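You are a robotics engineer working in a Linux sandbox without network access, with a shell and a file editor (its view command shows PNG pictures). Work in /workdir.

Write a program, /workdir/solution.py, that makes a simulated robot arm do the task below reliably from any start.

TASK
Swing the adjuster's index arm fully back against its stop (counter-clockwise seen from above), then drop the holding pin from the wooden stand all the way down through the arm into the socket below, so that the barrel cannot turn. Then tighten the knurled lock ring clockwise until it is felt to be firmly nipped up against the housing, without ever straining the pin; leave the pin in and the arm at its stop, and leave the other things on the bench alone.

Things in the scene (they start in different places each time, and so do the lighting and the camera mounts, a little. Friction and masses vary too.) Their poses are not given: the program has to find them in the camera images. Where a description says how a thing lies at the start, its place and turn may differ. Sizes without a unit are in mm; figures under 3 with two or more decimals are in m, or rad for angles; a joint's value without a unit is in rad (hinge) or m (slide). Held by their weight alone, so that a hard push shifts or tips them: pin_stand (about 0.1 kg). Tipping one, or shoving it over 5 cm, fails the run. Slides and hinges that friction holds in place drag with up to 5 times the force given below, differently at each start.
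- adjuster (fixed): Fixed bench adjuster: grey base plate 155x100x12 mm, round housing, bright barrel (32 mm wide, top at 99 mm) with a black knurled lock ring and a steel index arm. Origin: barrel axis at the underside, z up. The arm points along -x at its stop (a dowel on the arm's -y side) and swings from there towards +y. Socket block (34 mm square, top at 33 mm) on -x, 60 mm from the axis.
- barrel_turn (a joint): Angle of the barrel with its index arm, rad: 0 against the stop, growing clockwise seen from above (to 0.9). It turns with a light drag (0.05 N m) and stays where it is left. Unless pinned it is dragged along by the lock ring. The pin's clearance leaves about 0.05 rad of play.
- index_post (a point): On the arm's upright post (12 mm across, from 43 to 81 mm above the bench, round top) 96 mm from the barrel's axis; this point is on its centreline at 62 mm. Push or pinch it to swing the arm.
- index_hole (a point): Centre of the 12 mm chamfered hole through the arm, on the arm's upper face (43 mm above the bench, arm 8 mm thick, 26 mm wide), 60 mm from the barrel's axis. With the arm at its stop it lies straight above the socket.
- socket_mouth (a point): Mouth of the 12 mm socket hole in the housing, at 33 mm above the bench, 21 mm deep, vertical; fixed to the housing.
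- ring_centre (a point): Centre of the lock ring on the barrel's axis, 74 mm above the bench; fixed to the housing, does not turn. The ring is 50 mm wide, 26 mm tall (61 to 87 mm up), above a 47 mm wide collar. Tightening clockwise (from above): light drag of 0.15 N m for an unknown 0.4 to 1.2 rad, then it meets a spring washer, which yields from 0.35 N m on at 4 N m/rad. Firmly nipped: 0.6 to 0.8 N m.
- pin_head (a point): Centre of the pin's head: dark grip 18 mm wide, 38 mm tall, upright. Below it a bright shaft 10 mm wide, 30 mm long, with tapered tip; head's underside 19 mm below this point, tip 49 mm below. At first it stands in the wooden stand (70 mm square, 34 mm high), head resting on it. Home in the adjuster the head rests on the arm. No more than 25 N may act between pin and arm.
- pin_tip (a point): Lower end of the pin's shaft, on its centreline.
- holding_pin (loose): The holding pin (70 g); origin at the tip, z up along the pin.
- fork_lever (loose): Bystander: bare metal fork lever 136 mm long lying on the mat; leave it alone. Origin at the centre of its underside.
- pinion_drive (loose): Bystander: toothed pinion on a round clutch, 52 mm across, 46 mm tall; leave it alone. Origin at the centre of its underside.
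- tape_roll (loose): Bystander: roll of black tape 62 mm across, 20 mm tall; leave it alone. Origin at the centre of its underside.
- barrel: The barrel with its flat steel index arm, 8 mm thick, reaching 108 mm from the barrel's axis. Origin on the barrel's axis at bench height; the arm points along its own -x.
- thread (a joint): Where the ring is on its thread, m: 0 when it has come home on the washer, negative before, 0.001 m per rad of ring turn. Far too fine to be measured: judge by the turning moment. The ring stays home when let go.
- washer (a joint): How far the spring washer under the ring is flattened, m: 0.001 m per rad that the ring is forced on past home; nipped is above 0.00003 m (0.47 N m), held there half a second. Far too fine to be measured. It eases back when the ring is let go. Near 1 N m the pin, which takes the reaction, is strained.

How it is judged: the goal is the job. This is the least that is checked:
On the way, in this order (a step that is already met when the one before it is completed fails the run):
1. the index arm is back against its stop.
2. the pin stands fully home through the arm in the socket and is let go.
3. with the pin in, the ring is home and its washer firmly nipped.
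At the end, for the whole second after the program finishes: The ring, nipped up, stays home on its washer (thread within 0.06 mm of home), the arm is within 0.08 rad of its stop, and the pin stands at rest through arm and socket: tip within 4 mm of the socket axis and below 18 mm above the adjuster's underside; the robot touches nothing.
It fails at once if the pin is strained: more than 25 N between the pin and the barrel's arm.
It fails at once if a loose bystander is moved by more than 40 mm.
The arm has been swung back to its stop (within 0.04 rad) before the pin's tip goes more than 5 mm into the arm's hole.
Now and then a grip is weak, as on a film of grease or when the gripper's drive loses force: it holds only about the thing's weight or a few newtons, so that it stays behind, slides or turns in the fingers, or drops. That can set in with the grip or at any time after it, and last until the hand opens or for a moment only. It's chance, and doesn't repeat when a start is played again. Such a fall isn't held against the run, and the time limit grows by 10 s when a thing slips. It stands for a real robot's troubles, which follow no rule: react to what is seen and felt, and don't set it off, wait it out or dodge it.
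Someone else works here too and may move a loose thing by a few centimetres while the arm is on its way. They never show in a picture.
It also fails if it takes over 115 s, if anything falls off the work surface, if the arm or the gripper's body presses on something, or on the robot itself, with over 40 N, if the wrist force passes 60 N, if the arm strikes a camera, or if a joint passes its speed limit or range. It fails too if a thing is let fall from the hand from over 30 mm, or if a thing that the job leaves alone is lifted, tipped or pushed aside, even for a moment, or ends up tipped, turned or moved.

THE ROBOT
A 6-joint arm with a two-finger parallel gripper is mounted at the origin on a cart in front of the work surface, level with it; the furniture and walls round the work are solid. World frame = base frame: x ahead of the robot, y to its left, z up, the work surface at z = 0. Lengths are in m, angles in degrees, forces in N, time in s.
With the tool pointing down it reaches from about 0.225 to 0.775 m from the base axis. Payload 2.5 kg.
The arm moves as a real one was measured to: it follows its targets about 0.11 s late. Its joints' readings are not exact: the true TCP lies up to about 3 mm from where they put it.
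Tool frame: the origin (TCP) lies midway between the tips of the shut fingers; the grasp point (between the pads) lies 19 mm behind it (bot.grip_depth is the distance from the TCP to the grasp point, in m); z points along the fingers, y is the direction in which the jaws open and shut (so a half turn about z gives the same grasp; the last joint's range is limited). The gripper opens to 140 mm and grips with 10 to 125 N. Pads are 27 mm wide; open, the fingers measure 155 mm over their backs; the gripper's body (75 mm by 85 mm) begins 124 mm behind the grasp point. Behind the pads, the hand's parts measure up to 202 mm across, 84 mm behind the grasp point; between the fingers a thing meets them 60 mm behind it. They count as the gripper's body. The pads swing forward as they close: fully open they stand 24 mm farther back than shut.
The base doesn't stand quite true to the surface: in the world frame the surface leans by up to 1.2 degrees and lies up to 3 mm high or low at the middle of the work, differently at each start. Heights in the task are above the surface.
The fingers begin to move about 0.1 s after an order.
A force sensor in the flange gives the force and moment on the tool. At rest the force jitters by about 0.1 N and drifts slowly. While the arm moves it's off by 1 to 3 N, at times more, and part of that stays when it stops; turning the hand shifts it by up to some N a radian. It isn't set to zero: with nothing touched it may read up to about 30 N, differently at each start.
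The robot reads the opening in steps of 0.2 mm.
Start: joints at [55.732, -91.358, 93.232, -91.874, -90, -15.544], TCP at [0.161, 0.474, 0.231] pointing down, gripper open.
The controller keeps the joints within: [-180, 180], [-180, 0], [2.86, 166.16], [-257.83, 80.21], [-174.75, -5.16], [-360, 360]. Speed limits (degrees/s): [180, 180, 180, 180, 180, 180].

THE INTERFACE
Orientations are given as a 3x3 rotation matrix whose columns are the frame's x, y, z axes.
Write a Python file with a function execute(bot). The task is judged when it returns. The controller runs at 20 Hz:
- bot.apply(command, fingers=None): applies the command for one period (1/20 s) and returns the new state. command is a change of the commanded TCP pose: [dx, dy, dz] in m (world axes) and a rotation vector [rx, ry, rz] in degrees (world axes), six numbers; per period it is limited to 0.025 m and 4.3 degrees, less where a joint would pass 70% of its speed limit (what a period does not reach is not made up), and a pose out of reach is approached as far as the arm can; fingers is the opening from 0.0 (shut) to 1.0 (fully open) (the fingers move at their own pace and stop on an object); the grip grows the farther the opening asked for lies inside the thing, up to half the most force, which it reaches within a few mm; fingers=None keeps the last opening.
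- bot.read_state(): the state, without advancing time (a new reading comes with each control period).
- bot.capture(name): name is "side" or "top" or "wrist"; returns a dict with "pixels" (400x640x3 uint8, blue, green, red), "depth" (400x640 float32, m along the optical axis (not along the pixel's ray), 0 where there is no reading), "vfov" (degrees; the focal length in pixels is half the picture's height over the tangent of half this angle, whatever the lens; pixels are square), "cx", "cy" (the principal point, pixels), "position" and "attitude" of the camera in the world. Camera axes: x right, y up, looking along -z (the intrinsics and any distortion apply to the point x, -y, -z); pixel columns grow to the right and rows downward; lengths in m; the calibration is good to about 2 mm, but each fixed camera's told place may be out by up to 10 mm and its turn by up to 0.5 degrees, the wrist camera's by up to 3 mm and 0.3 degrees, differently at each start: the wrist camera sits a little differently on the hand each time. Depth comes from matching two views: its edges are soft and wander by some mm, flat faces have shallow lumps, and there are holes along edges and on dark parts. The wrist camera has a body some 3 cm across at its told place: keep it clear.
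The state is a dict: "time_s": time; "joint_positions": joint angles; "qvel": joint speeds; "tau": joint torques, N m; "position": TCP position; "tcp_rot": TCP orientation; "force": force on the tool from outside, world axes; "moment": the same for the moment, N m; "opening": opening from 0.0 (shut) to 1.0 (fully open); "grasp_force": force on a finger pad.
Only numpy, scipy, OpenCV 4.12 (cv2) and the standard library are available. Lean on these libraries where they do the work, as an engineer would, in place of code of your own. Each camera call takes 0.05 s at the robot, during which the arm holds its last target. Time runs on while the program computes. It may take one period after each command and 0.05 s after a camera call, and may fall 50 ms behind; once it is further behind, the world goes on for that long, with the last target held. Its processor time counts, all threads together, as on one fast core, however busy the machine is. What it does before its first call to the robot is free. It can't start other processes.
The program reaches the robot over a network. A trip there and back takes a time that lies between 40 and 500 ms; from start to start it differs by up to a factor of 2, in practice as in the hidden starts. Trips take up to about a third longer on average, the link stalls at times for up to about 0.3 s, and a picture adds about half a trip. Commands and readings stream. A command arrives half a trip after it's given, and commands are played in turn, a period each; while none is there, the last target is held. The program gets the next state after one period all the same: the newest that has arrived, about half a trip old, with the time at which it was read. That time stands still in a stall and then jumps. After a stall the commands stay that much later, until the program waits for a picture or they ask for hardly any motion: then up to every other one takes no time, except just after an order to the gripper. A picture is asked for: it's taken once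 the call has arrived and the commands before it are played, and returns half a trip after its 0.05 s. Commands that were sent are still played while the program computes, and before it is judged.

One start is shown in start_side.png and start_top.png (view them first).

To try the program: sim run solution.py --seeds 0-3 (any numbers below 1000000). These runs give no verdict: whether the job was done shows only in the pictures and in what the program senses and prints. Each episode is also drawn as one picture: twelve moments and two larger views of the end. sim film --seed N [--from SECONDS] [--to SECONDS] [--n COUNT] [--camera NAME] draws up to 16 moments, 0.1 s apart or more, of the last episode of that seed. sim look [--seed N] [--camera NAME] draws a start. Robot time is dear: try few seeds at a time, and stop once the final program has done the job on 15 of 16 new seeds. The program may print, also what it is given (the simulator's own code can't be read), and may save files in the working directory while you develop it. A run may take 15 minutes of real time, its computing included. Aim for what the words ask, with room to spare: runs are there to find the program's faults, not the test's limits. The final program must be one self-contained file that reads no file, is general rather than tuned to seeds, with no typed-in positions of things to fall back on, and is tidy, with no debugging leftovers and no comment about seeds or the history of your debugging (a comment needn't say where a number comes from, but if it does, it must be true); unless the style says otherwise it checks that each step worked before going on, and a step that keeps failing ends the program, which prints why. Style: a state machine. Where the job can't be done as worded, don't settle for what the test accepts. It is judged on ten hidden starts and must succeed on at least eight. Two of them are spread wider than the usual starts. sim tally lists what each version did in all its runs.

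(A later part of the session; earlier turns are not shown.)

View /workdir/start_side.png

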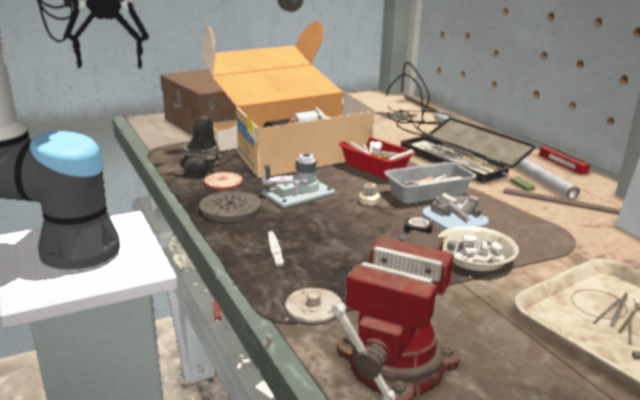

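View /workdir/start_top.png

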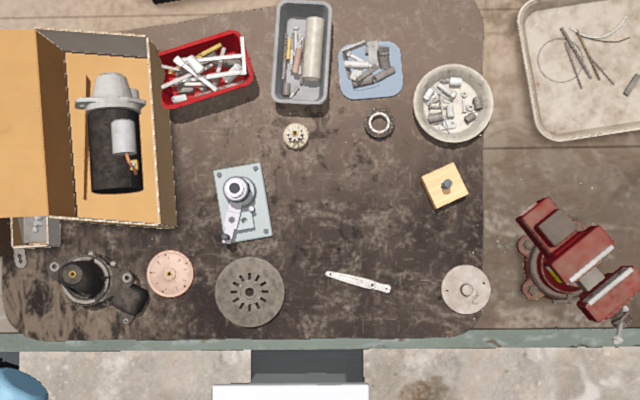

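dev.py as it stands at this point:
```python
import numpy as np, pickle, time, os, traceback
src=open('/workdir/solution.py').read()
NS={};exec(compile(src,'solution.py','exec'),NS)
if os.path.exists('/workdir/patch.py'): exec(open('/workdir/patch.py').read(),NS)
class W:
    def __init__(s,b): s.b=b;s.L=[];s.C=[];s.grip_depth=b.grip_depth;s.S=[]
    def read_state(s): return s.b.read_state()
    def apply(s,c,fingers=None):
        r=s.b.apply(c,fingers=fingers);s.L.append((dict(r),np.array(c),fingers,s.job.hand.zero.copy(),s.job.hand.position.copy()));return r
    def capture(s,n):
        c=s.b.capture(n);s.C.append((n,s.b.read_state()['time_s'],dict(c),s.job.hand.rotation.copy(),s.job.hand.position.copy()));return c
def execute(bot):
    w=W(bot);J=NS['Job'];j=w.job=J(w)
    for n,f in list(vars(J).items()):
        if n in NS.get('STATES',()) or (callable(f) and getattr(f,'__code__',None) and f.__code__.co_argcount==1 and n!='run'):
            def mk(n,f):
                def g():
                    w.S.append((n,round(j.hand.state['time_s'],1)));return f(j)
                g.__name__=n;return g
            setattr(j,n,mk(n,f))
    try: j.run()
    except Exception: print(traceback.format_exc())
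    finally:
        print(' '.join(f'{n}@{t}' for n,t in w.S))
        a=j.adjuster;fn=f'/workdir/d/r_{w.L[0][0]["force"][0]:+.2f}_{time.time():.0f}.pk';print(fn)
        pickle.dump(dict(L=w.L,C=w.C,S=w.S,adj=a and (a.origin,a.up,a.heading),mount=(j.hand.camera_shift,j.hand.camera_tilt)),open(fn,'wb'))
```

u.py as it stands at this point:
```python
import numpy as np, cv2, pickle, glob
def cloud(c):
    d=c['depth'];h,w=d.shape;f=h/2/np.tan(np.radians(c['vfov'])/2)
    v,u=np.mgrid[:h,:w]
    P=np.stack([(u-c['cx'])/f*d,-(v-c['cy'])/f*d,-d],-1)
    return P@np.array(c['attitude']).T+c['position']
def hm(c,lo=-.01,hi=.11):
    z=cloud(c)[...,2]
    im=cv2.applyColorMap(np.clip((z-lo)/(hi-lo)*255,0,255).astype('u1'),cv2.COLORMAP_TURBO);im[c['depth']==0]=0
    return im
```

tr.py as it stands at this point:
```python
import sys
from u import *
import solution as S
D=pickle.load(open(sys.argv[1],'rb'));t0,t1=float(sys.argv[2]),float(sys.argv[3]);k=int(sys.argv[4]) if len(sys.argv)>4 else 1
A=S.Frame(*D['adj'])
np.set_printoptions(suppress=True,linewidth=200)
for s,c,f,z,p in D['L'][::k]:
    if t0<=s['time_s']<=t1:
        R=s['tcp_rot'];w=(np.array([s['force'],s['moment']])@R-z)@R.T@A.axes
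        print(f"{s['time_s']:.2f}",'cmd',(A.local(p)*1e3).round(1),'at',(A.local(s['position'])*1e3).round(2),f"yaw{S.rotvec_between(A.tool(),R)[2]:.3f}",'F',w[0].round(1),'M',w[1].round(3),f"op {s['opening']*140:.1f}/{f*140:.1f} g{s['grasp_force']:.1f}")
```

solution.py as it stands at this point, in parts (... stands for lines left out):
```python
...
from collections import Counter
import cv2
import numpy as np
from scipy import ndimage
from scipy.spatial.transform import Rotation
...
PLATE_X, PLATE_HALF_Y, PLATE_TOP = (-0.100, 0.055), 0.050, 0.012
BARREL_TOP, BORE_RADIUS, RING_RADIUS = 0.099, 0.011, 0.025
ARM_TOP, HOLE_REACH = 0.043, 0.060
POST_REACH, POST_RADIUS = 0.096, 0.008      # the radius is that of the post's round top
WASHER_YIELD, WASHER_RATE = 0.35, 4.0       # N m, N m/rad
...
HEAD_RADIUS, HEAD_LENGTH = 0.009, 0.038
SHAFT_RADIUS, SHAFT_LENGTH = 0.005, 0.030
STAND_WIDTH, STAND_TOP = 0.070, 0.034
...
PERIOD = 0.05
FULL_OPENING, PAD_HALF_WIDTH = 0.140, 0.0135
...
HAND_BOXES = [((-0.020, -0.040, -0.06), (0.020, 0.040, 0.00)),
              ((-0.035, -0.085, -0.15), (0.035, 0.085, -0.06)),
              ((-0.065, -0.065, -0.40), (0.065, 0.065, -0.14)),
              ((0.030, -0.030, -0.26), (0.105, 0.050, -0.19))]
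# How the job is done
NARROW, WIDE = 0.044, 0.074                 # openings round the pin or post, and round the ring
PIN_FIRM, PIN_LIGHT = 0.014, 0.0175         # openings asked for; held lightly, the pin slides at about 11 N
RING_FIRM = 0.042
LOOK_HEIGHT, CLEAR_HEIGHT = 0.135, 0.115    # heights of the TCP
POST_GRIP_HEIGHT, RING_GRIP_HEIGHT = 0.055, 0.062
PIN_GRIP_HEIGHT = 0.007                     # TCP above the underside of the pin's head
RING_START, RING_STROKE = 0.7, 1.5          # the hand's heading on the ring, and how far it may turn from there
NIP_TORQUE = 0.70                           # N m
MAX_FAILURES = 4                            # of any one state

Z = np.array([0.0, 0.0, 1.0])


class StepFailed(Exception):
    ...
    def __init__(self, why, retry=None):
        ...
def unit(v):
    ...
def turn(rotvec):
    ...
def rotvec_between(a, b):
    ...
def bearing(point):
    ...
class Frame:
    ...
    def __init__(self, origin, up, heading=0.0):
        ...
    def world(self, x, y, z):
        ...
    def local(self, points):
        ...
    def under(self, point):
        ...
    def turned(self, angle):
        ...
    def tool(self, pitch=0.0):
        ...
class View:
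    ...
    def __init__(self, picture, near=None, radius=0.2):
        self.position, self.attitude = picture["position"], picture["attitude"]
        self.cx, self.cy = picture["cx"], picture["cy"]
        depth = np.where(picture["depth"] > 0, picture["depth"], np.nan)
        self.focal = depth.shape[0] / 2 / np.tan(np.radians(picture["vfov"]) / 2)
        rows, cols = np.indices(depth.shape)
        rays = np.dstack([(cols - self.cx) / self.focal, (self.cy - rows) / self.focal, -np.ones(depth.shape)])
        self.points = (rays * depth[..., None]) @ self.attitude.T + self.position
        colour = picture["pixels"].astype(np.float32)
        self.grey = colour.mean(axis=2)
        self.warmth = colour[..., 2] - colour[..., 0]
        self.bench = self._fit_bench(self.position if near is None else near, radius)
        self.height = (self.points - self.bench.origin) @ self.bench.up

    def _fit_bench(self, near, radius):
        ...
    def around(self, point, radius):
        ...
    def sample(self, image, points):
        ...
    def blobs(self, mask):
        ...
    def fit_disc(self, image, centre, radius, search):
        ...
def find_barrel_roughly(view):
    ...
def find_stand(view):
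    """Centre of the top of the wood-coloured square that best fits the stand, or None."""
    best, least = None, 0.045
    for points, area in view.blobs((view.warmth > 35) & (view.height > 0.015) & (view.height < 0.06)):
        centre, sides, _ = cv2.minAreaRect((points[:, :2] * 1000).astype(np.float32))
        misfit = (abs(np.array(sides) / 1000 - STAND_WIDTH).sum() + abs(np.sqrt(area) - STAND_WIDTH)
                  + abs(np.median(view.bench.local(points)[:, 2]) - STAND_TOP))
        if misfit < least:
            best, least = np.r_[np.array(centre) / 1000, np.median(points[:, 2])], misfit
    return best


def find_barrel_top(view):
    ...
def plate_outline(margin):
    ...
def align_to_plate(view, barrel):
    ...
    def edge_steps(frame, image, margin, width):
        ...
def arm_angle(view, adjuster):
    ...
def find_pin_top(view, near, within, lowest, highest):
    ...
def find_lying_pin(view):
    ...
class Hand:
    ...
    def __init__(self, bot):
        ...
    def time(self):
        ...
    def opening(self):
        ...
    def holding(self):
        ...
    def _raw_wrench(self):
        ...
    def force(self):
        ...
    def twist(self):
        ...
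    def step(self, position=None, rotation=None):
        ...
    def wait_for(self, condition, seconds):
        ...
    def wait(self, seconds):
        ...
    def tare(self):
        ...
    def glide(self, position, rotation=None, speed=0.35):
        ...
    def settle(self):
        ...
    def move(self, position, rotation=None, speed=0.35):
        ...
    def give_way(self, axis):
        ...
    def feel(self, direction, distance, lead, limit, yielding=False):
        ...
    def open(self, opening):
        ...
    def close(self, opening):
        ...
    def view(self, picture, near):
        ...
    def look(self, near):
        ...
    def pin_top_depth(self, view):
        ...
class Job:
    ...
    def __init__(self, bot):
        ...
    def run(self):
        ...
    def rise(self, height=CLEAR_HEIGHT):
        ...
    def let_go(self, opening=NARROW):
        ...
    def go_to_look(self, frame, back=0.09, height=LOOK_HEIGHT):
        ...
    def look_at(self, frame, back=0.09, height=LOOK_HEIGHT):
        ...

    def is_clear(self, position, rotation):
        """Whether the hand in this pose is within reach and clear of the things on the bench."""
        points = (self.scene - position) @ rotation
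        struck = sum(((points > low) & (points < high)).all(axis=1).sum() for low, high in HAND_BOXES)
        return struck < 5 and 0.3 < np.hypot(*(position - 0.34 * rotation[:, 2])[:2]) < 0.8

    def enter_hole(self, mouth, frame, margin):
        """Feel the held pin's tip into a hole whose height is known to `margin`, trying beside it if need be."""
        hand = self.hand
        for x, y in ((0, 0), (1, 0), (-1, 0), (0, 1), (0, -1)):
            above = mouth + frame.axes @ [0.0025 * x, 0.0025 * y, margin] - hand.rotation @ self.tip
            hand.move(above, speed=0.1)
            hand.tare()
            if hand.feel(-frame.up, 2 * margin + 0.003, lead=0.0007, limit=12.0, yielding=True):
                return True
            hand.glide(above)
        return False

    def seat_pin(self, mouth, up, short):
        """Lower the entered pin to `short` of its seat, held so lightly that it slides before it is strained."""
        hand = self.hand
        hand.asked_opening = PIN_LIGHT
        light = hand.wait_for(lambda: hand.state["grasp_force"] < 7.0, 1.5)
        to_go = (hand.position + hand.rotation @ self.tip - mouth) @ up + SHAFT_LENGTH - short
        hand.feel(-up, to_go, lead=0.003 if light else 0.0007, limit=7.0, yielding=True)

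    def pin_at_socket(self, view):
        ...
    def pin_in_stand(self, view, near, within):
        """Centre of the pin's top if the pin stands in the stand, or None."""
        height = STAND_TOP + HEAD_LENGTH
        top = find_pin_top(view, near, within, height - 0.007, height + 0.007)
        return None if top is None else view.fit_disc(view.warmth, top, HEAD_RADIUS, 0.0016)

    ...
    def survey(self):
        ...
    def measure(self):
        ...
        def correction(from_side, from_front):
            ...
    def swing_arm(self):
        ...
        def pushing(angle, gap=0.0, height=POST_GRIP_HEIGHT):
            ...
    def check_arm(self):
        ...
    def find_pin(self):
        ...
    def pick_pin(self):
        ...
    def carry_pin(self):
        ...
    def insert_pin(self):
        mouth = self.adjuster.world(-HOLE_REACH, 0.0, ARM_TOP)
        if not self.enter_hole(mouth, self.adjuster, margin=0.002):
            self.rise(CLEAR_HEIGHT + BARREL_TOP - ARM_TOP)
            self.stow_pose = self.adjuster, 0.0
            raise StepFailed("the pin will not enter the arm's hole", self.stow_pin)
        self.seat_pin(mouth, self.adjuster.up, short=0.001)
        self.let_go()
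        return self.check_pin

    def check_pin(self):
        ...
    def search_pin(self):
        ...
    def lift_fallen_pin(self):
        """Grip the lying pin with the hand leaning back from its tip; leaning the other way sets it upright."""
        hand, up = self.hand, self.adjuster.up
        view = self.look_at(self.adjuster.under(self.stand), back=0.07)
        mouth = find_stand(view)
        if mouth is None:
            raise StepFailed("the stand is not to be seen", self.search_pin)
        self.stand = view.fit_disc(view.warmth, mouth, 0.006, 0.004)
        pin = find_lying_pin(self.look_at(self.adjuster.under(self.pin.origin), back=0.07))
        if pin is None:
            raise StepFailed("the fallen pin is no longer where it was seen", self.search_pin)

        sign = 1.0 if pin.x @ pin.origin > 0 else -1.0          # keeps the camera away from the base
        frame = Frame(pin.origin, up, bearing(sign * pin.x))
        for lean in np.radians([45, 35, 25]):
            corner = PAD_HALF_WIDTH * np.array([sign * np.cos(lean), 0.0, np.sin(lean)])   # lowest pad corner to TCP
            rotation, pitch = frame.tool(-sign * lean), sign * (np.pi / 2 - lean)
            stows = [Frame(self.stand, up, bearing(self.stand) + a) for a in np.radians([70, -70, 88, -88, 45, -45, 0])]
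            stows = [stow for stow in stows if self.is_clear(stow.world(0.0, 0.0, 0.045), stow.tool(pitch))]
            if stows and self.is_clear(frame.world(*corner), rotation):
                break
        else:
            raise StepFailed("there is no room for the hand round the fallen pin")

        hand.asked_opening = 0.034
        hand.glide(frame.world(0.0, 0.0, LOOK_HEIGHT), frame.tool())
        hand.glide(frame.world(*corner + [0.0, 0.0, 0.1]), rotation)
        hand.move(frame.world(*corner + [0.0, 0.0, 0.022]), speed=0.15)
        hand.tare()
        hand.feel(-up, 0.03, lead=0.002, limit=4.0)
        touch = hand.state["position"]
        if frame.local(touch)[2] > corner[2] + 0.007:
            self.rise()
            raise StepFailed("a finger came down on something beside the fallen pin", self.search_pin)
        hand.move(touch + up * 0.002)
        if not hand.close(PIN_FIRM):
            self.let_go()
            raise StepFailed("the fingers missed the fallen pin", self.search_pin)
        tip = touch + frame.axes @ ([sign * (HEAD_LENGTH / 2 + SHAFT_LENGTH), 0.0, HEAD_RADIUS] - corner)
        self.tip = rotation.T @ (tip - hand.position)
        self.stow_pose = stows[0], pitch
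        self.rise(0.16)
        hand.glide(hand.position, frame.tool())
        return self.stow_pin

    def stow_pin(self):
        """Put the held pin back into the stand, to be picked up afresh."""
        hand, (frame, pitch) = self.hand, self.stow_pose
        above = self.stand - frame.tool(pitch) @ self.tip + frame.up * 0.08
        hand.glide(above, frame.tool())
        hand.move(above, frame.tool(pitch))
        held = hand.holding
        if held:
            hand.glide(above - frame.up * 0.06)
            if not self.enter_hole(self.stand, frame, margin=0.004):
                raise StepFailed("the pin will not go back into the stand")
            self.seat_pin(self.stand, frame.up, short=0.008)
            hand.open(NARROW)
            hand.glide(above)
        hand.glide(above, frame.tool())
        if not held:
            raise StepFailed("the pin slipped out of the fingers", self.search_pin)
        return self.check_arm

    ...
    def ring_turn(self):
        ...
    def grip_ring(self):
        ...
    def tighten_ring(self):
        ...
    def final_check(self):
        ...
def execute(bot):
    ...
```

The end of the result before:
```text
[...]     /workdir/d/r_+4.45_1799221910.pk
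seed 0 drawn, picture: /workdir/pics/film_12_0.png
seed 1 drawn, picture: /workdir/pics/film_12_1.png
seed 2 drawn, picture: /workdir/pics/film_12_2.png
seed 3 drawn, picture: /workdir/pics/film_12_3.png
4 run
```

```bash
cd /workdir; sed -i "s/n!='run'/n not in('run','ring_turn')/" dev.py
cat > patch_drop.py <<'E'
_carry=Job.carry_pin;_step=Hand.step
def carry_pin(self):
    if not hasattr(self,'dropped'):
        self.dropped=True;self.hand.drop=[self.hand.position.copy(),5]
    return _carry(self)
def step(self,p=None,r=None):
    d=getattr(self,'drop',None)
    if d and d[1]>0 and np.hypot(*(self.position-d[0])[:2])>0.065:
        d[1]-=1;self.asked_opening=0.021 if d[1] else PIN_FIRM
    return _step(self,p,r)
Job.carry_pin=carry_pin;Hand.step=step
E
cp patch_drop.py patch.py; sim run dev.py --seeds 2-4; rm patch.py
```

```text
seed 2: ran (50.97 s, 0.55 s of it while the program computed)
  peaks (forces smoothed over 0.04 s; joint_speed as a share of its limit): {'wrist_N': 9.87, 'joint_speed': 0.46}
  printed:
    30.2 s, carry_pin: the pin slipped out of the fingers; going on with search_pin
    35.4 s, lift_fallen_pin: the stand is not to be seen; going on with search_pin
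    39.9 s, lift_fallen_pin: the stand is not to be seen; going on with search_pin
    44.6 s, lift_fallen_pin: the stand is not to be seen; going on with search_pin
    Giving up in lift_fallen_pin: the stand is not to be seen
    survey@0.0 measure@0.0 swing_arm@6.5 check_arm@15.3 find_pin@16.1 pick_pin@18.8 carry_pin@26.6 search_pin@30.2 lift_fallen_pin@33.3 search_pin@35.4 lift_fallen_pin@37.9 search_pin@39.9 lift_fallen_pin@42.4 search_pin@44.6 lift_fallen_pin@47.0
    /workdir/d/r_-0.13_1799221969.pk
seed 3: ran (42.71 s, 0.52 s of it while the program computed)
  peaks (forces smoothed over 0.04 s; joint_speed as a share of its limit): {'wrist_N': 9.52, 'joint_speed': 0.43}
  printed:
    26.1 s, carry_pin: the pin slipped out of the fingers; going on with search_pin
    30.3 s, lift_fallen_pin: the stand is not to be seen; going on with search_pin
    33.8 s, lift_fallen_pin: the stand is not to be seen; going on with search_pin
    37.4 s, lift_fallen_pin: the stand is not to be seen; going on with search_pin
    Giving up in lift_fallen_pin: the stand is not to be seen
    survey@0.0 measure@0.0 swing_arm@6.7 check_arm@14.1 find_pin@14.9 pick_pin@17.0 carry_pin@23.6 search_pin@26.1 lift_fallen_pin@28.7 search_pin@30.3 lift_fallen_pin@32.3 search_pin@33.8 lift_fallen_pin@35.8 search_pin@37.4 lift_fallen_pin@39.4
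    /workdir/d/r_+4.45_1799221963.pk
seed 4: ran (104.3 s, 0.51 s of it while the program computed)
  peaks (forces smoothed over 0.04 s; joint_speed as a share of its limit): {'wrist_N': 27.42, 'joint_speed': 0.61}
  printed:
    28.4 s, carry_pin: the pin slipped out of the fingers; going on with search_pin
    Ring nipped at 0.69 N m after 0.71 rad
    Done at 102.4 s: pin home (+0.1 mm), arm at 0.016 rad
    survey@0.0 measure@0.0 swing_arm@6.8 check_arm@14.9 find_pin@15.7 pick_pin@17.9 carry_pin@25.5 search_pin@28.4 lift_fallen_pin@31.2 stow_pin@46.7 check_arm@62.2 find_pin@64.0 pick_pin@66.2 carry_pin@74.0 insert_pin@77.0 check_pin@87.2 grip_ring@88.0 tighten_ring@95.1 final_check@101.2
    /workdir/d/r_-11.89_1799222015.pk
seed 2 drawn, picture: /workdir/pics/film_15_2.png
seed 3 drawn, picture: /workdir/pics/film_15_3.png
seed 4 drawn, picture: /workdir/pics/film_15_4.png
3 run
```

```bash
cd /workdir; cat > a4.py <<'E'
import sys
from u import *
import solution as S
ims=[]
for f in sys.argv[1:]:
    D=pickle.load(open(f,'rb'));print([(i,round(c[1],1)) for i,c in enumerate(D['C'])])
    for i in (9,10):
        c=D['C'][i][2];v=S.View(c,D['C'][i][4]+[.07,0,0])
        for p,a in v.blobs((v.warmth > 35) & (v.height > 0.015) & (v.height < 0.06)):
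            if a>5e-4: print(i,np.sqrt(a),cv2.minAreaRect((p[:, :2] * 1000).astype(np.float32)),np.median(v.bench.local(p)[:,2]))
    ims.append(np.hstack([D['C'][i][2]['pixels'] for i in (9,10)]))
cv2.imwrite('m.png',np.vstack(ims))
E
python3 a4.py d/r_-0.13_1799221969.pk d/r_+4.45_1799221963.pk d/r_-11.89_1799222015.pk; sim film --seed 4 --from 36 --to 64 --n 16 --camera side; python3 tr.py d/r_-11.89_1799222015.pk 38 62 8
```

View /workdir/m.png

```text
[(0, 0.3), (1, 4.2), (2, 7.0), (3, 16.5), (4, 19.2), (5, 20.7), (6, 25.0), (7, 27.0), (8, 30.6), (9, 33.7), (10, 35.8), (11, 38.3), (12, 40.4), (13, 42.8), (14, 45.0), (15, 47.5), (16, 49.5)]
9 0.05939982194229209 ((476.4264221191406, -341.29571533203125), (81.31131744384766, 51.28436279296875), 56.028194427490234) 0.033616392956707285
10 0.03481085935050205 ((384.59063720703125, -484.754638671875), (133.69839477539062, 41.29951477050781), 12.685227394104004) 0.016750489704427562
10 0.027181989479243173 ((379.595458984375, -503.3518371582031), (76.59457397460938, 15.52235221862793), 10.516465187072754) 0.05017544218262254
[(0, 0.2), (1, 4.5), (2, 7.0), (3, 15.4), (4, 17.3), (5, 18.6), (6, 22.3), (7, 23.9), (8, 26.5), (9, 29.0), (10, 30.6), (11, 32.6), (12, 34.1), (13, 36.1), (14, 37.7), (15, 39.7), (16, 41.2)]
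9 0.02738601950681847 ((512.880859375, -329.47857666015625), (78.15448760986328, 67.72528076171875), 44.473663330078125) 0.032466967886282595
9 0.03348356677710418 ((382.7411804199219, -504.6202392578125), (94.08921813964844, 20.47336769104004), 16.45199966430664) 0.048845119787064246
10 0.03983867972730006 ((497.54229736328125, -341.5235290527344), (51.32304382324219, 45.91463851928711), 61.4169921875) 0.03510138371116578
[(0, 0.3), (1, 4.5), (2, 7.2), (3, 16.1), (4, 18.3), (5, 19.9), (6, 24.0), (7, 25.9), (8, 28.8), (9, 31.6), (10, 33.3), (11, 35.1), (12, 64.4), (13, 66.5), (14, 68.0), (15, 72.5), (16, 74.3), (17, 77.4), (18, 88.5), (19, 102.8)]
9 0.07268490671200216 ((440.8943786621094, -270.9454650878906), (79.45188903808594, 74.17388916015625), 73.42488098144531) 0.033602873088311606
10 0.03215782595630983 ((386.63140869140625, -505.6126708984375), (89.13577270507812, 21.837417602539062), 9.229681015014648) 0.045697059896063943
10 0.06740786111593992 ((439.4637451171875, -266.6875305175781), (74.95389556884766, 74.75572204589844), 73.7103500366211) 0.033758687755675795
picture: /workdir/pics/part_0_4.png
38.12 cmd [ -48.8 -143.4   95.4] at [ -49.75 -138.28  118.53] yaw1.659 F [-8.4  6.7 -1.7] M [ 0.682  0.258 -0.068] op 34.0/34.0 g0.0
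38.53 cmd [ -48.8 -143.4   43.1] at [ -48.74 -143.16   99.25] yaw1.639 F [-8.5  7.3 -2.7] M [ 1.032  0.264 -0.095] op 34.0/34.0 g0.0
38.93 cmd [ -48.8 -143.4   27.6] at [ -48.8  -143.36   50.1 ] yaw1.639 F [-8.3  6.7 -4.8] M [ 1.09   0.282 -0.104] op 34.0/34.0 g0.0
39.34 cmd [ -48.8 -143.4   27.6] at [ -48.89 -143.39   27.59] yaw1.639 F [-8.4  7.5 -4.1] M [ 1.068  0.277 -0.119] op 34.0/34.0 g0.0
39.73 cmd [ -48.8 -143.4   25.6] at [ -48.84 -143.38   27.55] yaw1.639 F [0.  0.2 0.2] M [0.007 0.005 0.011] op 34.0/34.0 g0.0
40.13 cmd [ -48.8 -143.4   23.7] at [ -48.86 -143.38   25.56] yaw1.639 F [-0.2  0.3  0. ] M [0.009 0.01  0.009] op 34.0/34.0 g0.0
40.54 cmd [ -48.8 -143.4   22. ] at [ -48.86 -143.38   23.57] yaw1.639 F [ 0.  -0.4  0.1] M [-0.009 -0.002  0.013] op 34.0/34.0 g0.0
40.94 cmd [ -48.8 -143.4   20.1] at [ -48.85 -143.37   21.64] yaw1.639 F [0.8 0.2 0.2] M [ 0.001 -0.013  0.026] op 34.0/34.0 g0.0
41.33 cmd [ -48.8 -143.4   18.2] at [ -48.85 -143.38   19.74] yaw1.639 F [ 0.7  0.3 -0.4] M [ 0.008 -0.004  0.018] op 34.0/34.0 g0.0
41.73 cmd [ -48.8 -143.4   16.4] at [ -48.85 -143.38   17.82] yaw1.639 F [ 0.9 -0.1 -0.1] M [ 0.003 -0.018  0.022] op 34.0/34.0 g0.0
42.12 cmd [ -48.8 -143.4   14.6] at [ -48.85 -143.37   15.95] yaw1.639 F [ 0.1 -0.1  0.6] M [-0.009 -0.005  0.005] op 34.0/34.0 g0.0
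42.53 cmd [ -48.8 -143.4   12.6] at [ -48.85 -143.38   14.07] yaw1.639 F [0.5 0.5 0.2] M [-0.    -0.012  0.023] op 34.0/34.0 g0.0
42.92 cmd [ -48.8 -143.4   10.6] at [ -48.84 -143.37   12.21] yaw1.639 F [0.4 0.3 0.5] M [ 0.008 -0.012  0.03 ] op 34.0/34.0 g0.0
43.30 cmd [ -48.8 -143.4    8.7] at [ -48.84 -143.37   10.42] yaw1.639 F [ 0.4  0.5 -0.4] M [ 0.026 -0.002  0.022] op 34.0/34.0 g0.0
43.74 cmd [ -48.8 -143.4    6.8] at [ -48.84 -143.37    8.42] yaw1.639 F [0.2 0.6 0.2] M [ 0.003 -0.     0.017] op 34.0/34.0 g0.0
44.13 cmd [ -48.8 -143.4    4.9] at [ -48.74 -143.4     6.65] yaw1.639 F [-1.2  1.4  5. ] M [-0.446  0.595 -0.231] op 34.0/34.0 g2.9
44.54 cmd [ -48.7 -143.4    8.7] at [ -48.72 -143.37    6.87] yaw1.639 F [-1.6  0.6  2.2] M [-0.239  0.49  -0.196] op 34.0/34.0 g1.1
44.92 cmd [ -48.7 -143.4    8.7] at [ -48.74 -143.4     8.65] yaw1.639 F [0.4 0.6 0.3] M [ 0.016 -0.008  0.024] op 34.0/14.0 g0.0
45.34 cmd [ -48.7 -143.4    8.7] at [ -48.6  -143.42    8.82] yaw1.639 F [-0.1  0.4  1.6] M [-0.2    0.057 -0.008] op 15.3/14.0 g33.8
45.74 cmd [ -48.7 -143.4   69.6] at [ -49.06 -143.4    11.2 ] yaw1.639 F [ 0.7  0.4 -2.6] M [0.235 0.02  0.017] op 15.3/14.0 g33.7
46.12 cmd [ -48.7 -143.4  158.5] at [ -48.42 -143.3    92.47] yaw1.639 F [-0.  -0.1 -1.3] M [0.144 0.022 0.006] op 15.3/14.0 g33.7
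46.54 cmd [ -48.7 -143.4  160. ] at [ -48.74 -143.06  159.2 ] yaw1.642 F [ 0.2  1.7 -1.8] M [0.304 0.022 0.012] op 15.3/14.0 g33.6
46.92 cmd [ -46.9 -165.   158.5] at [ -49.12 -143.85  159.47] yaw1.667 F [ 0.4 -3.2 -2.1] M [-0.895 -0.084  0.002] op 15.3/14.0 g33.6
47.27 cmd [ -37.9 -269.1  151.4] at [ -46.28 -170.68  158.1 ] yaw1.558 F [-0.  -1.9 -1. ] M [-0.751  0.013  0.003] op 15.3/14.0 g33.6
47.73 cmd [ -36.  -290.6  149.9] at [ -37.65 -270.47  151.21] yaw1.159 F [-0.9 -6.4 -1.4] M [-1.033  0.345 -0.018] op 15.3/14.0 g33.6
48.14 cmd [ -36.  -290.6  149.9] at [ -36.07 -290.24  149.69] yaw1.080 F [-2.  -6.5 -2.1] M [-0.991  0.486 -0.017] op 15.3/14.0 g33.6
48.54 cmd [ -36.  -290.6  149.9] at [ -36.75 -289.9   148.99] yaw1.063 F [-1.1 -8.7 -3. ] M [-1.864  0.924 -0.039] op 15.3/14.0 g33.6
48.93 cmd [ -36.  -290.6  149.9] at [ -36.63 -290.    149.21] yaw1.004 F [-3.1 -9.2 -5.5] M [-2.658  1.384 -0.061] op 15.3/14.0 g33.7
49.33 cmd [ -36.  -290.6  149.9] at [ -36.11 -290.71  149.65] yaw0.962 F [-3.2 -9.2 -6.4] M [-2.839  1.518 -0.08 ] op 15.3/14.0 g33.7
49.73 cmd [ -36.  -290.6  110.7] at [ -35.98 -290.68  148.72] yaw0.962 F [-2.8 -9.  -5.2] M [-2.681  1.413 -0.091] op 15.3/14.0 g33.7
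50.12 cmd [ -36.  -290.6   77.9] at [ -36.1  -290.55   97.6 ] yaw0.961 F [ -3.1 -10.1  -8.2] M [-2.996  1.581 -0.084] op 15.3/14.0 g33.7
50.54 cmd [ -36.  -290.6   73.9] at [ -36.1  -290.54   74.66] yaw0.962 F [-3.1 -9.6 -6.7] M [-2.875  1.527 -0.088] op 15.3/14.0 g33.7
50.93 cmd [ -36.  -290.6   73.8] at [ -36.05 -290.6    73.87] yaw0.962 F [ 0.  -0.2 -0. ] M [-0.008 -0.008  0.002] op 15.3/14.0 g33.7
51.33 cmd [ -36.  -290.6   73. ] at [ -36.05 -290.59   73.39] yaw0.962 F [-0.3  0.2  0.2] M [-0.001  0.002  0.003] op 15.3/14.0 g33.7
51.72 cmd [ -36.  -290.6   72.2] at [ -36.05 -290.61   72.71] yaw0.962 F [0.  0.1 0.3] M [ 0.003 -0.002  0.01 ] op 15.3/14.0 g33.7
52.10 cmd [ -36.  -290.6   71.4] at [ -36.05 -290.6    71.99] yaw0.962 F [ 0.1 -0.1  0.6] M [ 0.003 -0.009  0.001] op 15.3/14.0 g33.7
52.52 cmd [ -36.  -290.6   70.7] at [ -36.05 -290.6    71.22] yaw0.962 F [-0.  -0.4  0.3] M [ 0.006 -0.005 -0.001] op 15.3/14.0 g33.7
52.93 cmd [ -36.  -290.6   69.9] at [ -36.04 -290.61   70.43] yaw0.962 F [-0.2 -0.3  0.7] M [ 0.012 -0.006  0.004] op 15.3/14.0 g33.7
53.33 cmd [ -36.  -290.6   69.1] at [ -36.05 -290.61   69.65] yaw0.962 F [ 0.1 -0.5  0.4] M [ 0.01  -0.012  0.001] op 15.3/14.0 g33.7
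53.73 cmd [ -36.  -290.6   68.3] at [ -36.05 -290.6    68.86] yaw0.962 F [-0.2 -0.1  0.5] M [ 0.014 -0.005  0.004] op 15.3/14.0 g33.7
54.11 cmd [ -36.  -290.6   67.6] at [ -36.05 -290.61   68.15] yaw0.962 F [-0.6 -0.7  0.5] M [ 0.003 -0.005  0.   ] op 15.3/14.0 g33.7
54.53 cmd [ -36.  -290.6   66.8] at [ -36.05 -290.6    67.37] yaw0.962 F [-0.4 -0.4  0.3] M [ 0.002 -0.004  0.01 ] op 15.3/14.0 g33.7
54.92 cmd [ -36.  -290.6   66.1] at [ -36.04 -290.6    66.67] yaw0.962 F [-1.1 -0.3  0.7] M [0.007 0.01  0.018] op 15.3/14.0 g33.7
55.33 cmd [ -36.  -290.6   65.3] at [ -36.05 -290.6    65.86] yaw0.962 F [-0.6 -0.2  0.4] M [0.004 0.005 0.02 ] op 15.3/14.0 g33.7
55.74 cmd [ -36.  -290.6   64.6] at [ -36.05 -290.6    65.07] yaw0.962 F [-0.5 -0.4  0.1] M [ 0.005 -0.002  0.011] op 15.3/14.0 g33.7
56.12 cmd [ -36.  -290.6   63.8] at [ -36.04 -290.6    64.35] yaw0.962 F [-0.1 -0.1  0.6] M [0.014 0.    0.009] op 15.3/14.0 g33.7
56.54 cmd [ -36.  -290.6   63.4] at [ -36.05 -290.6    63.58] yaw0.962 F [-0.1 -0.7 -0. ] M [-0.    -0.005  0.005] op 15.3/14.0 g33.7
56.94 cmd [ -36.  -290.6   62.9] at [ -36.04 -290.6    63.14] yaw0.962 F [ 0.1 -0.6 -0.1] M [-0.01  -0.009 -0.011] op 15.3/14.0 g33.7
57.31 cmd [ -36.  -290.6   62.9] at [ -36.05 -290.6    62.87] yaw0.962 F [ 0.2 -0.4  0.3] M [ 0.    -0.007 -0.004] op 16.8/17.5 g14.1
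57.72 cmd [ -36.  -290.6   59.9] at [ -36.04 -290.61   62.75] yaw0.962 F [0.1 0.2 0.4] M [ 0.033 -0.022 -0.004] op 17.6/17.5 g4.6
58.11 cmd [ -36.  -290.6   56.9] at [ -36.04 -290.61   59.7 ] yaw0.962 F [-0.1 -0.7  0.6] M [ 0.022 -0.02   0.008] op 17.6/17.5 g4.6
58.52 cmd [ -36.  -290.6   53.9] at [ -36.05 -290.6    56.38] yaw0.962 F [-0.4 -0.7  0.4] M [ 0.001 -0.008  0.001] op 17.6/17.5 g4.6
58.93 cmd [ -36.  -290.6   50.7] at [ -36.05 -290.6    53.31] yaw0.962 F [-0.6  0.3  1.4] M [ 0.038 -0.018  0.022] op 17.6/17.5 g4.6
59.32 cmd [ -36.  -290.6   47.9] at [ -36.05 -290.59   50.42] yaw0.962 F [-0.1  0.3  1.1] M [ 0.025 -0.016  0.016] op 17.6/17.5 g4.6
59.72 cmd [ -36.  -290.6   47.9] at [ -36.05 -290.58   47.91] yaw0.962 F [-0.4 -0.   0.4] M [ 0.012 -0.004  0.012] op 17.6/44.0 g4.6
60.12 cmd [ -36.  -290.6   47.9] at [ -36.01 -290.61   47.92] yaw0.962 F [-0.2  0.1  1.3] M [ 0.277 -0.144  0.007] op 43.3/44.0 g0.0
60.54 cmd [ -36.  -290.6  105.1] at [ -36.11 -290.47   50.72] yaw0.961 F [-0.7 -0.5  0.3] M [ 0.115 -0.069  0.009] op 44.0/44.0 g0.0
60.94 cmd [ -36.  -290.6  149.9] at [ -35.81 -290.89  125.85] yaw0.962 F [-0.  -0.5  1.3] M [ 0.362 -0.178  0.013] op 44.0/44.0 g0.0
61.34 cmd [ -36.  -290.6  149.9] at [ -36.14 -290.61  149.55] yaw0.974 F [-0.3 -0.7 -0.5] M [ 0.205 -0.106  0.002] op 44.0/44.0 g0.0
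61.74 cmd [ -36.  -290.6  149.9] at [ -36.76 -289.92  148.98] yaw1.039 F [ 1.1  1.6 -1.2] M [ 0.714 -0.372  0.006] op 44.0/44.0 g0.0
```

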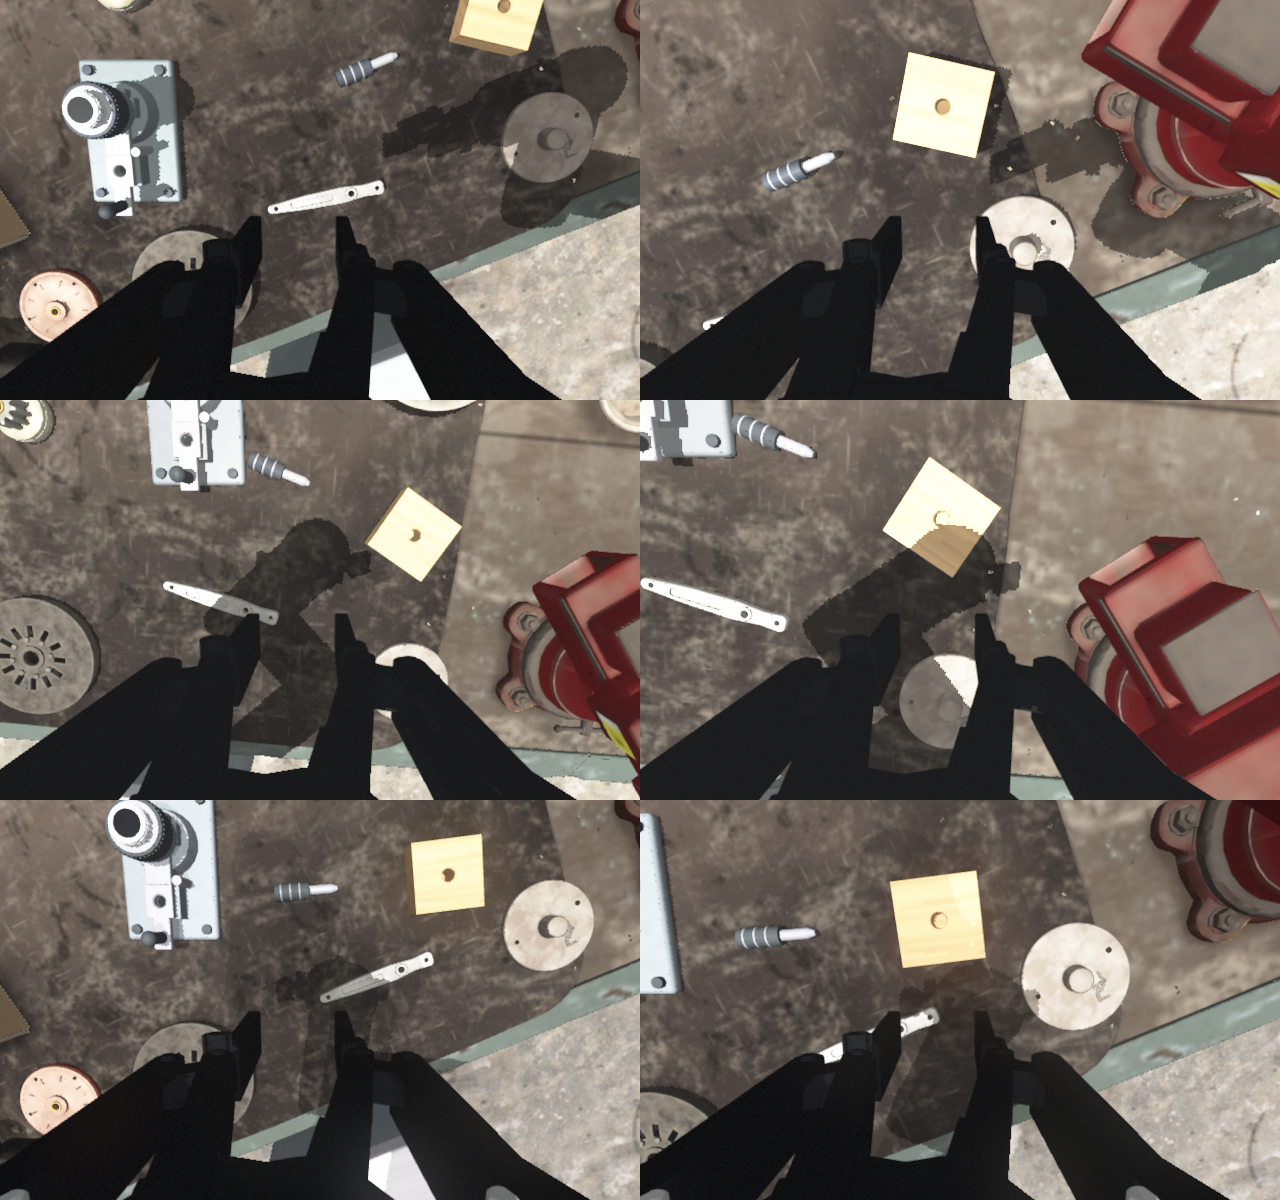

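```bash
cd /workdir; python3 - <<'E'
s=open('solution.py').read()
def R(a,b,n=1):
    global s
    assert s.count(a)==n,(a,s.count(a));s=s.replace(a,b)
R("self.warmth = colour[..., 2] - colour[..., 0]","self.wood = 3 * colour[..., 2] - 2 * colour[..., 0]     # high on wood, shaded or overexposed")
R("(view.warmth > 35)","(view.wood > 190)")
R("view.fit_disc(view.warmth, top,","view.fit_disc(view.wood, top,")
R("view.fit_disc(view.warmth, mouth, 0.006, 0.004)","view.fit_disc(view.height, mouth, 0.006, 0.004)")
R("def enter_hole(self, mouth, frame, margin):","def enter_hole(self, mouth, frame, margin, lead):")
R("2 * margin + 0.003, lead=0.0007, limit=12.0","2 * margin + 0.003, lead, limit=12.0")
R("self.adjuster, margin=0.002)","self.adjuster, margin=0.002, lead=PIN_LEAD)")
R("frame, margin=0.004)","frame, margin=0.004, lead=0.0015)")
R("if light else 0.0007","if light else PIN_LEAD")
R("RING_START, RING_STROKE =","PIN_LEAD = 0.0007                           # presses with about 11 N if the pin is blocked\nRING_START, RING_STROKE =")
R("[0.0, 0.0, 0.022]), speed=0.15)","[0.0, 0.0, 0.015]), speed=0.15)")
R("hand.feel(-up, 0.03, lead=0.002, limit=4.0)","hand.feel(-up, 0.023, lead=0.0018, limit=4.0)")
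R("hand.asked_opening = 0.034","hand.asked_opening = 0.032")
open('solution.py','w').write(s)
E
cat > a5.py <<'E'
from u import *
import solution as S
for f in sorted(glob.glob('d/r_*')):
    D=pickle.load(open(f,'rb'));v=S.View(D['C'][0][2],radius=.3);o=[]
    for p,a in v.blobs((v.wood > 190) & (v.height > 0.015) & (v.height < 0.06)):
        c,sd,_=cv2.minAreaRect((p[:, :2] * 1000).astype(np.float32));o.append((round(1e3*(abs(np.array(sd)/1e3-.07).sum()+abs(a**.5-.07)+abs(np.median(v.bench.local(p)[:,2])-.034))),np.round(c).tolist()))
    print(f,sorted(o)[:3])
E
python3 a5.py; cp patch_drop.py patch.py; sim run dev.py --seeds 2-3; rm patch.py
```

```text
d/r_+1.04_1799221912.pk [(15, [592.0, -224.0]), (40, [457.0, 519.0]), (43, [797.0, -152.0])]
d/r_+4.45_1799221910.pk [(17, [515.0, -349.0]), (37, [807.0, -169.0]), (67, [459.0, 516.0])]
d/r_+4.45_1799221963.pk [(17, [515.0, -349.0]), (37, [807.0, -169.0]), (67, [459.0, 516.0])]
d/r_+5.14_1799221915.pk [(15, [580.0, -220.0]), (46, [608.0, 36.0]), (50, [471.0, 521.0])]
d/r_-0.13_1799221915.pk [(15, [496.0, -343.0]), (40, [816.0, -159.0]), (53, [470.0, 528.0])]
d/r_-0.13_1799221969.pk [(15, [496.0, -343.0]), (40, [816.0, -159.0]), (53, [470.0, 528.0])]
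d/r_-11.89_1799222015.pk [(11, [428.0, -263.0]), (27, [537.0, 25.0]), (51, [805.0, -154.0])]
seed 2: ran (107.46 s, 0.47 s of it while the program computed)
  peaks (forces smoothed over 0.04 s; joint_speed as a share of its limit): {'wrist_N': 19.67, 'joint_speed': 0.53}
  printed:
    30.5 s, carry_pin: the pin slipped out of the fingers; going on with search_pin
    Ring nipped at 0.69 N m after 0.81 rad
    Done at 105.5 s: pin home (+0.3 mm), arm at 0.018 rad
    survey@0.0 measure@0.0 swing_arm@6.5 check_arm@15.4 find_pin@16.2 pick_pin@19.0 carry_pin@26.9 search_pin@30.5 lift_fallen_pin@33.5 stow_pin@48.5 check_arm@62.5 find_pin@64.9 pick_pin@67.6 carry_pin@75.3 insert_pin@78.9 check_pin@89.6 grip_ring@90.4 tighten_ring@97.5 final_check@104.2
    /workdir/d/r_-0.13_1799222152.pk
seed 3: stopped at 125.01 s: out of time (125.01 s, 0.56 s of it while the program computed)
  peaks (forces smoothed over 0.04 s; joint_speed as a share of its limit): {'wrist_N': 19.49, 'joint_speed': 0.43}
  printed:
    27.6 s, pick_pin: the pin did not come up with the fingers; going on with find_pin
    28.6 s, find_pin: the pin is not in its stand; going on with search_pin
    44.5 s, carry_pin: the pin slipped out of the fingers; going on with search_pin
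    79.0 s, find_pin: the pin is not in its stand; going on with search_pin
    84.7 s, find_pin: the pin is not in its stand; going on with search_pin
    Ring nipped at 0.72 N m after 0.88 rad
    survey@0.0 measure@0.0 swing_arm@6.7 check_arm@14.1 find_pin@14.8 pick_pin@16.9 find_pin@27.6 search_pin@28.6 check_arm@32.0 find_pin@33.4 pick_pin@35.4 carry_pin@41.9 search_pin@44.5 lift_fallen_pin@47.1 stow_pin@60.3 check_arm@74.5 find_pin@77.1 search_pin@79.0 check_arm@81.0 find_pin@82.6 search_pin@84.7 check_arm@88.2 find_pin@89.7 pick_pin@91.6 carry_pin@98.3 insert_pin@100.8 check_pin@109.7 grip_ring@110.6 tighten_ring@117.3 final_check@124.0
    /workdir/d/r_+4.19_1799222171.pk
seed 2 drawn, picture: /workdir/pics/film_17_2.png
seed 3 drawn, picture: /workdir/pics/film_17_3.png
2 run
```

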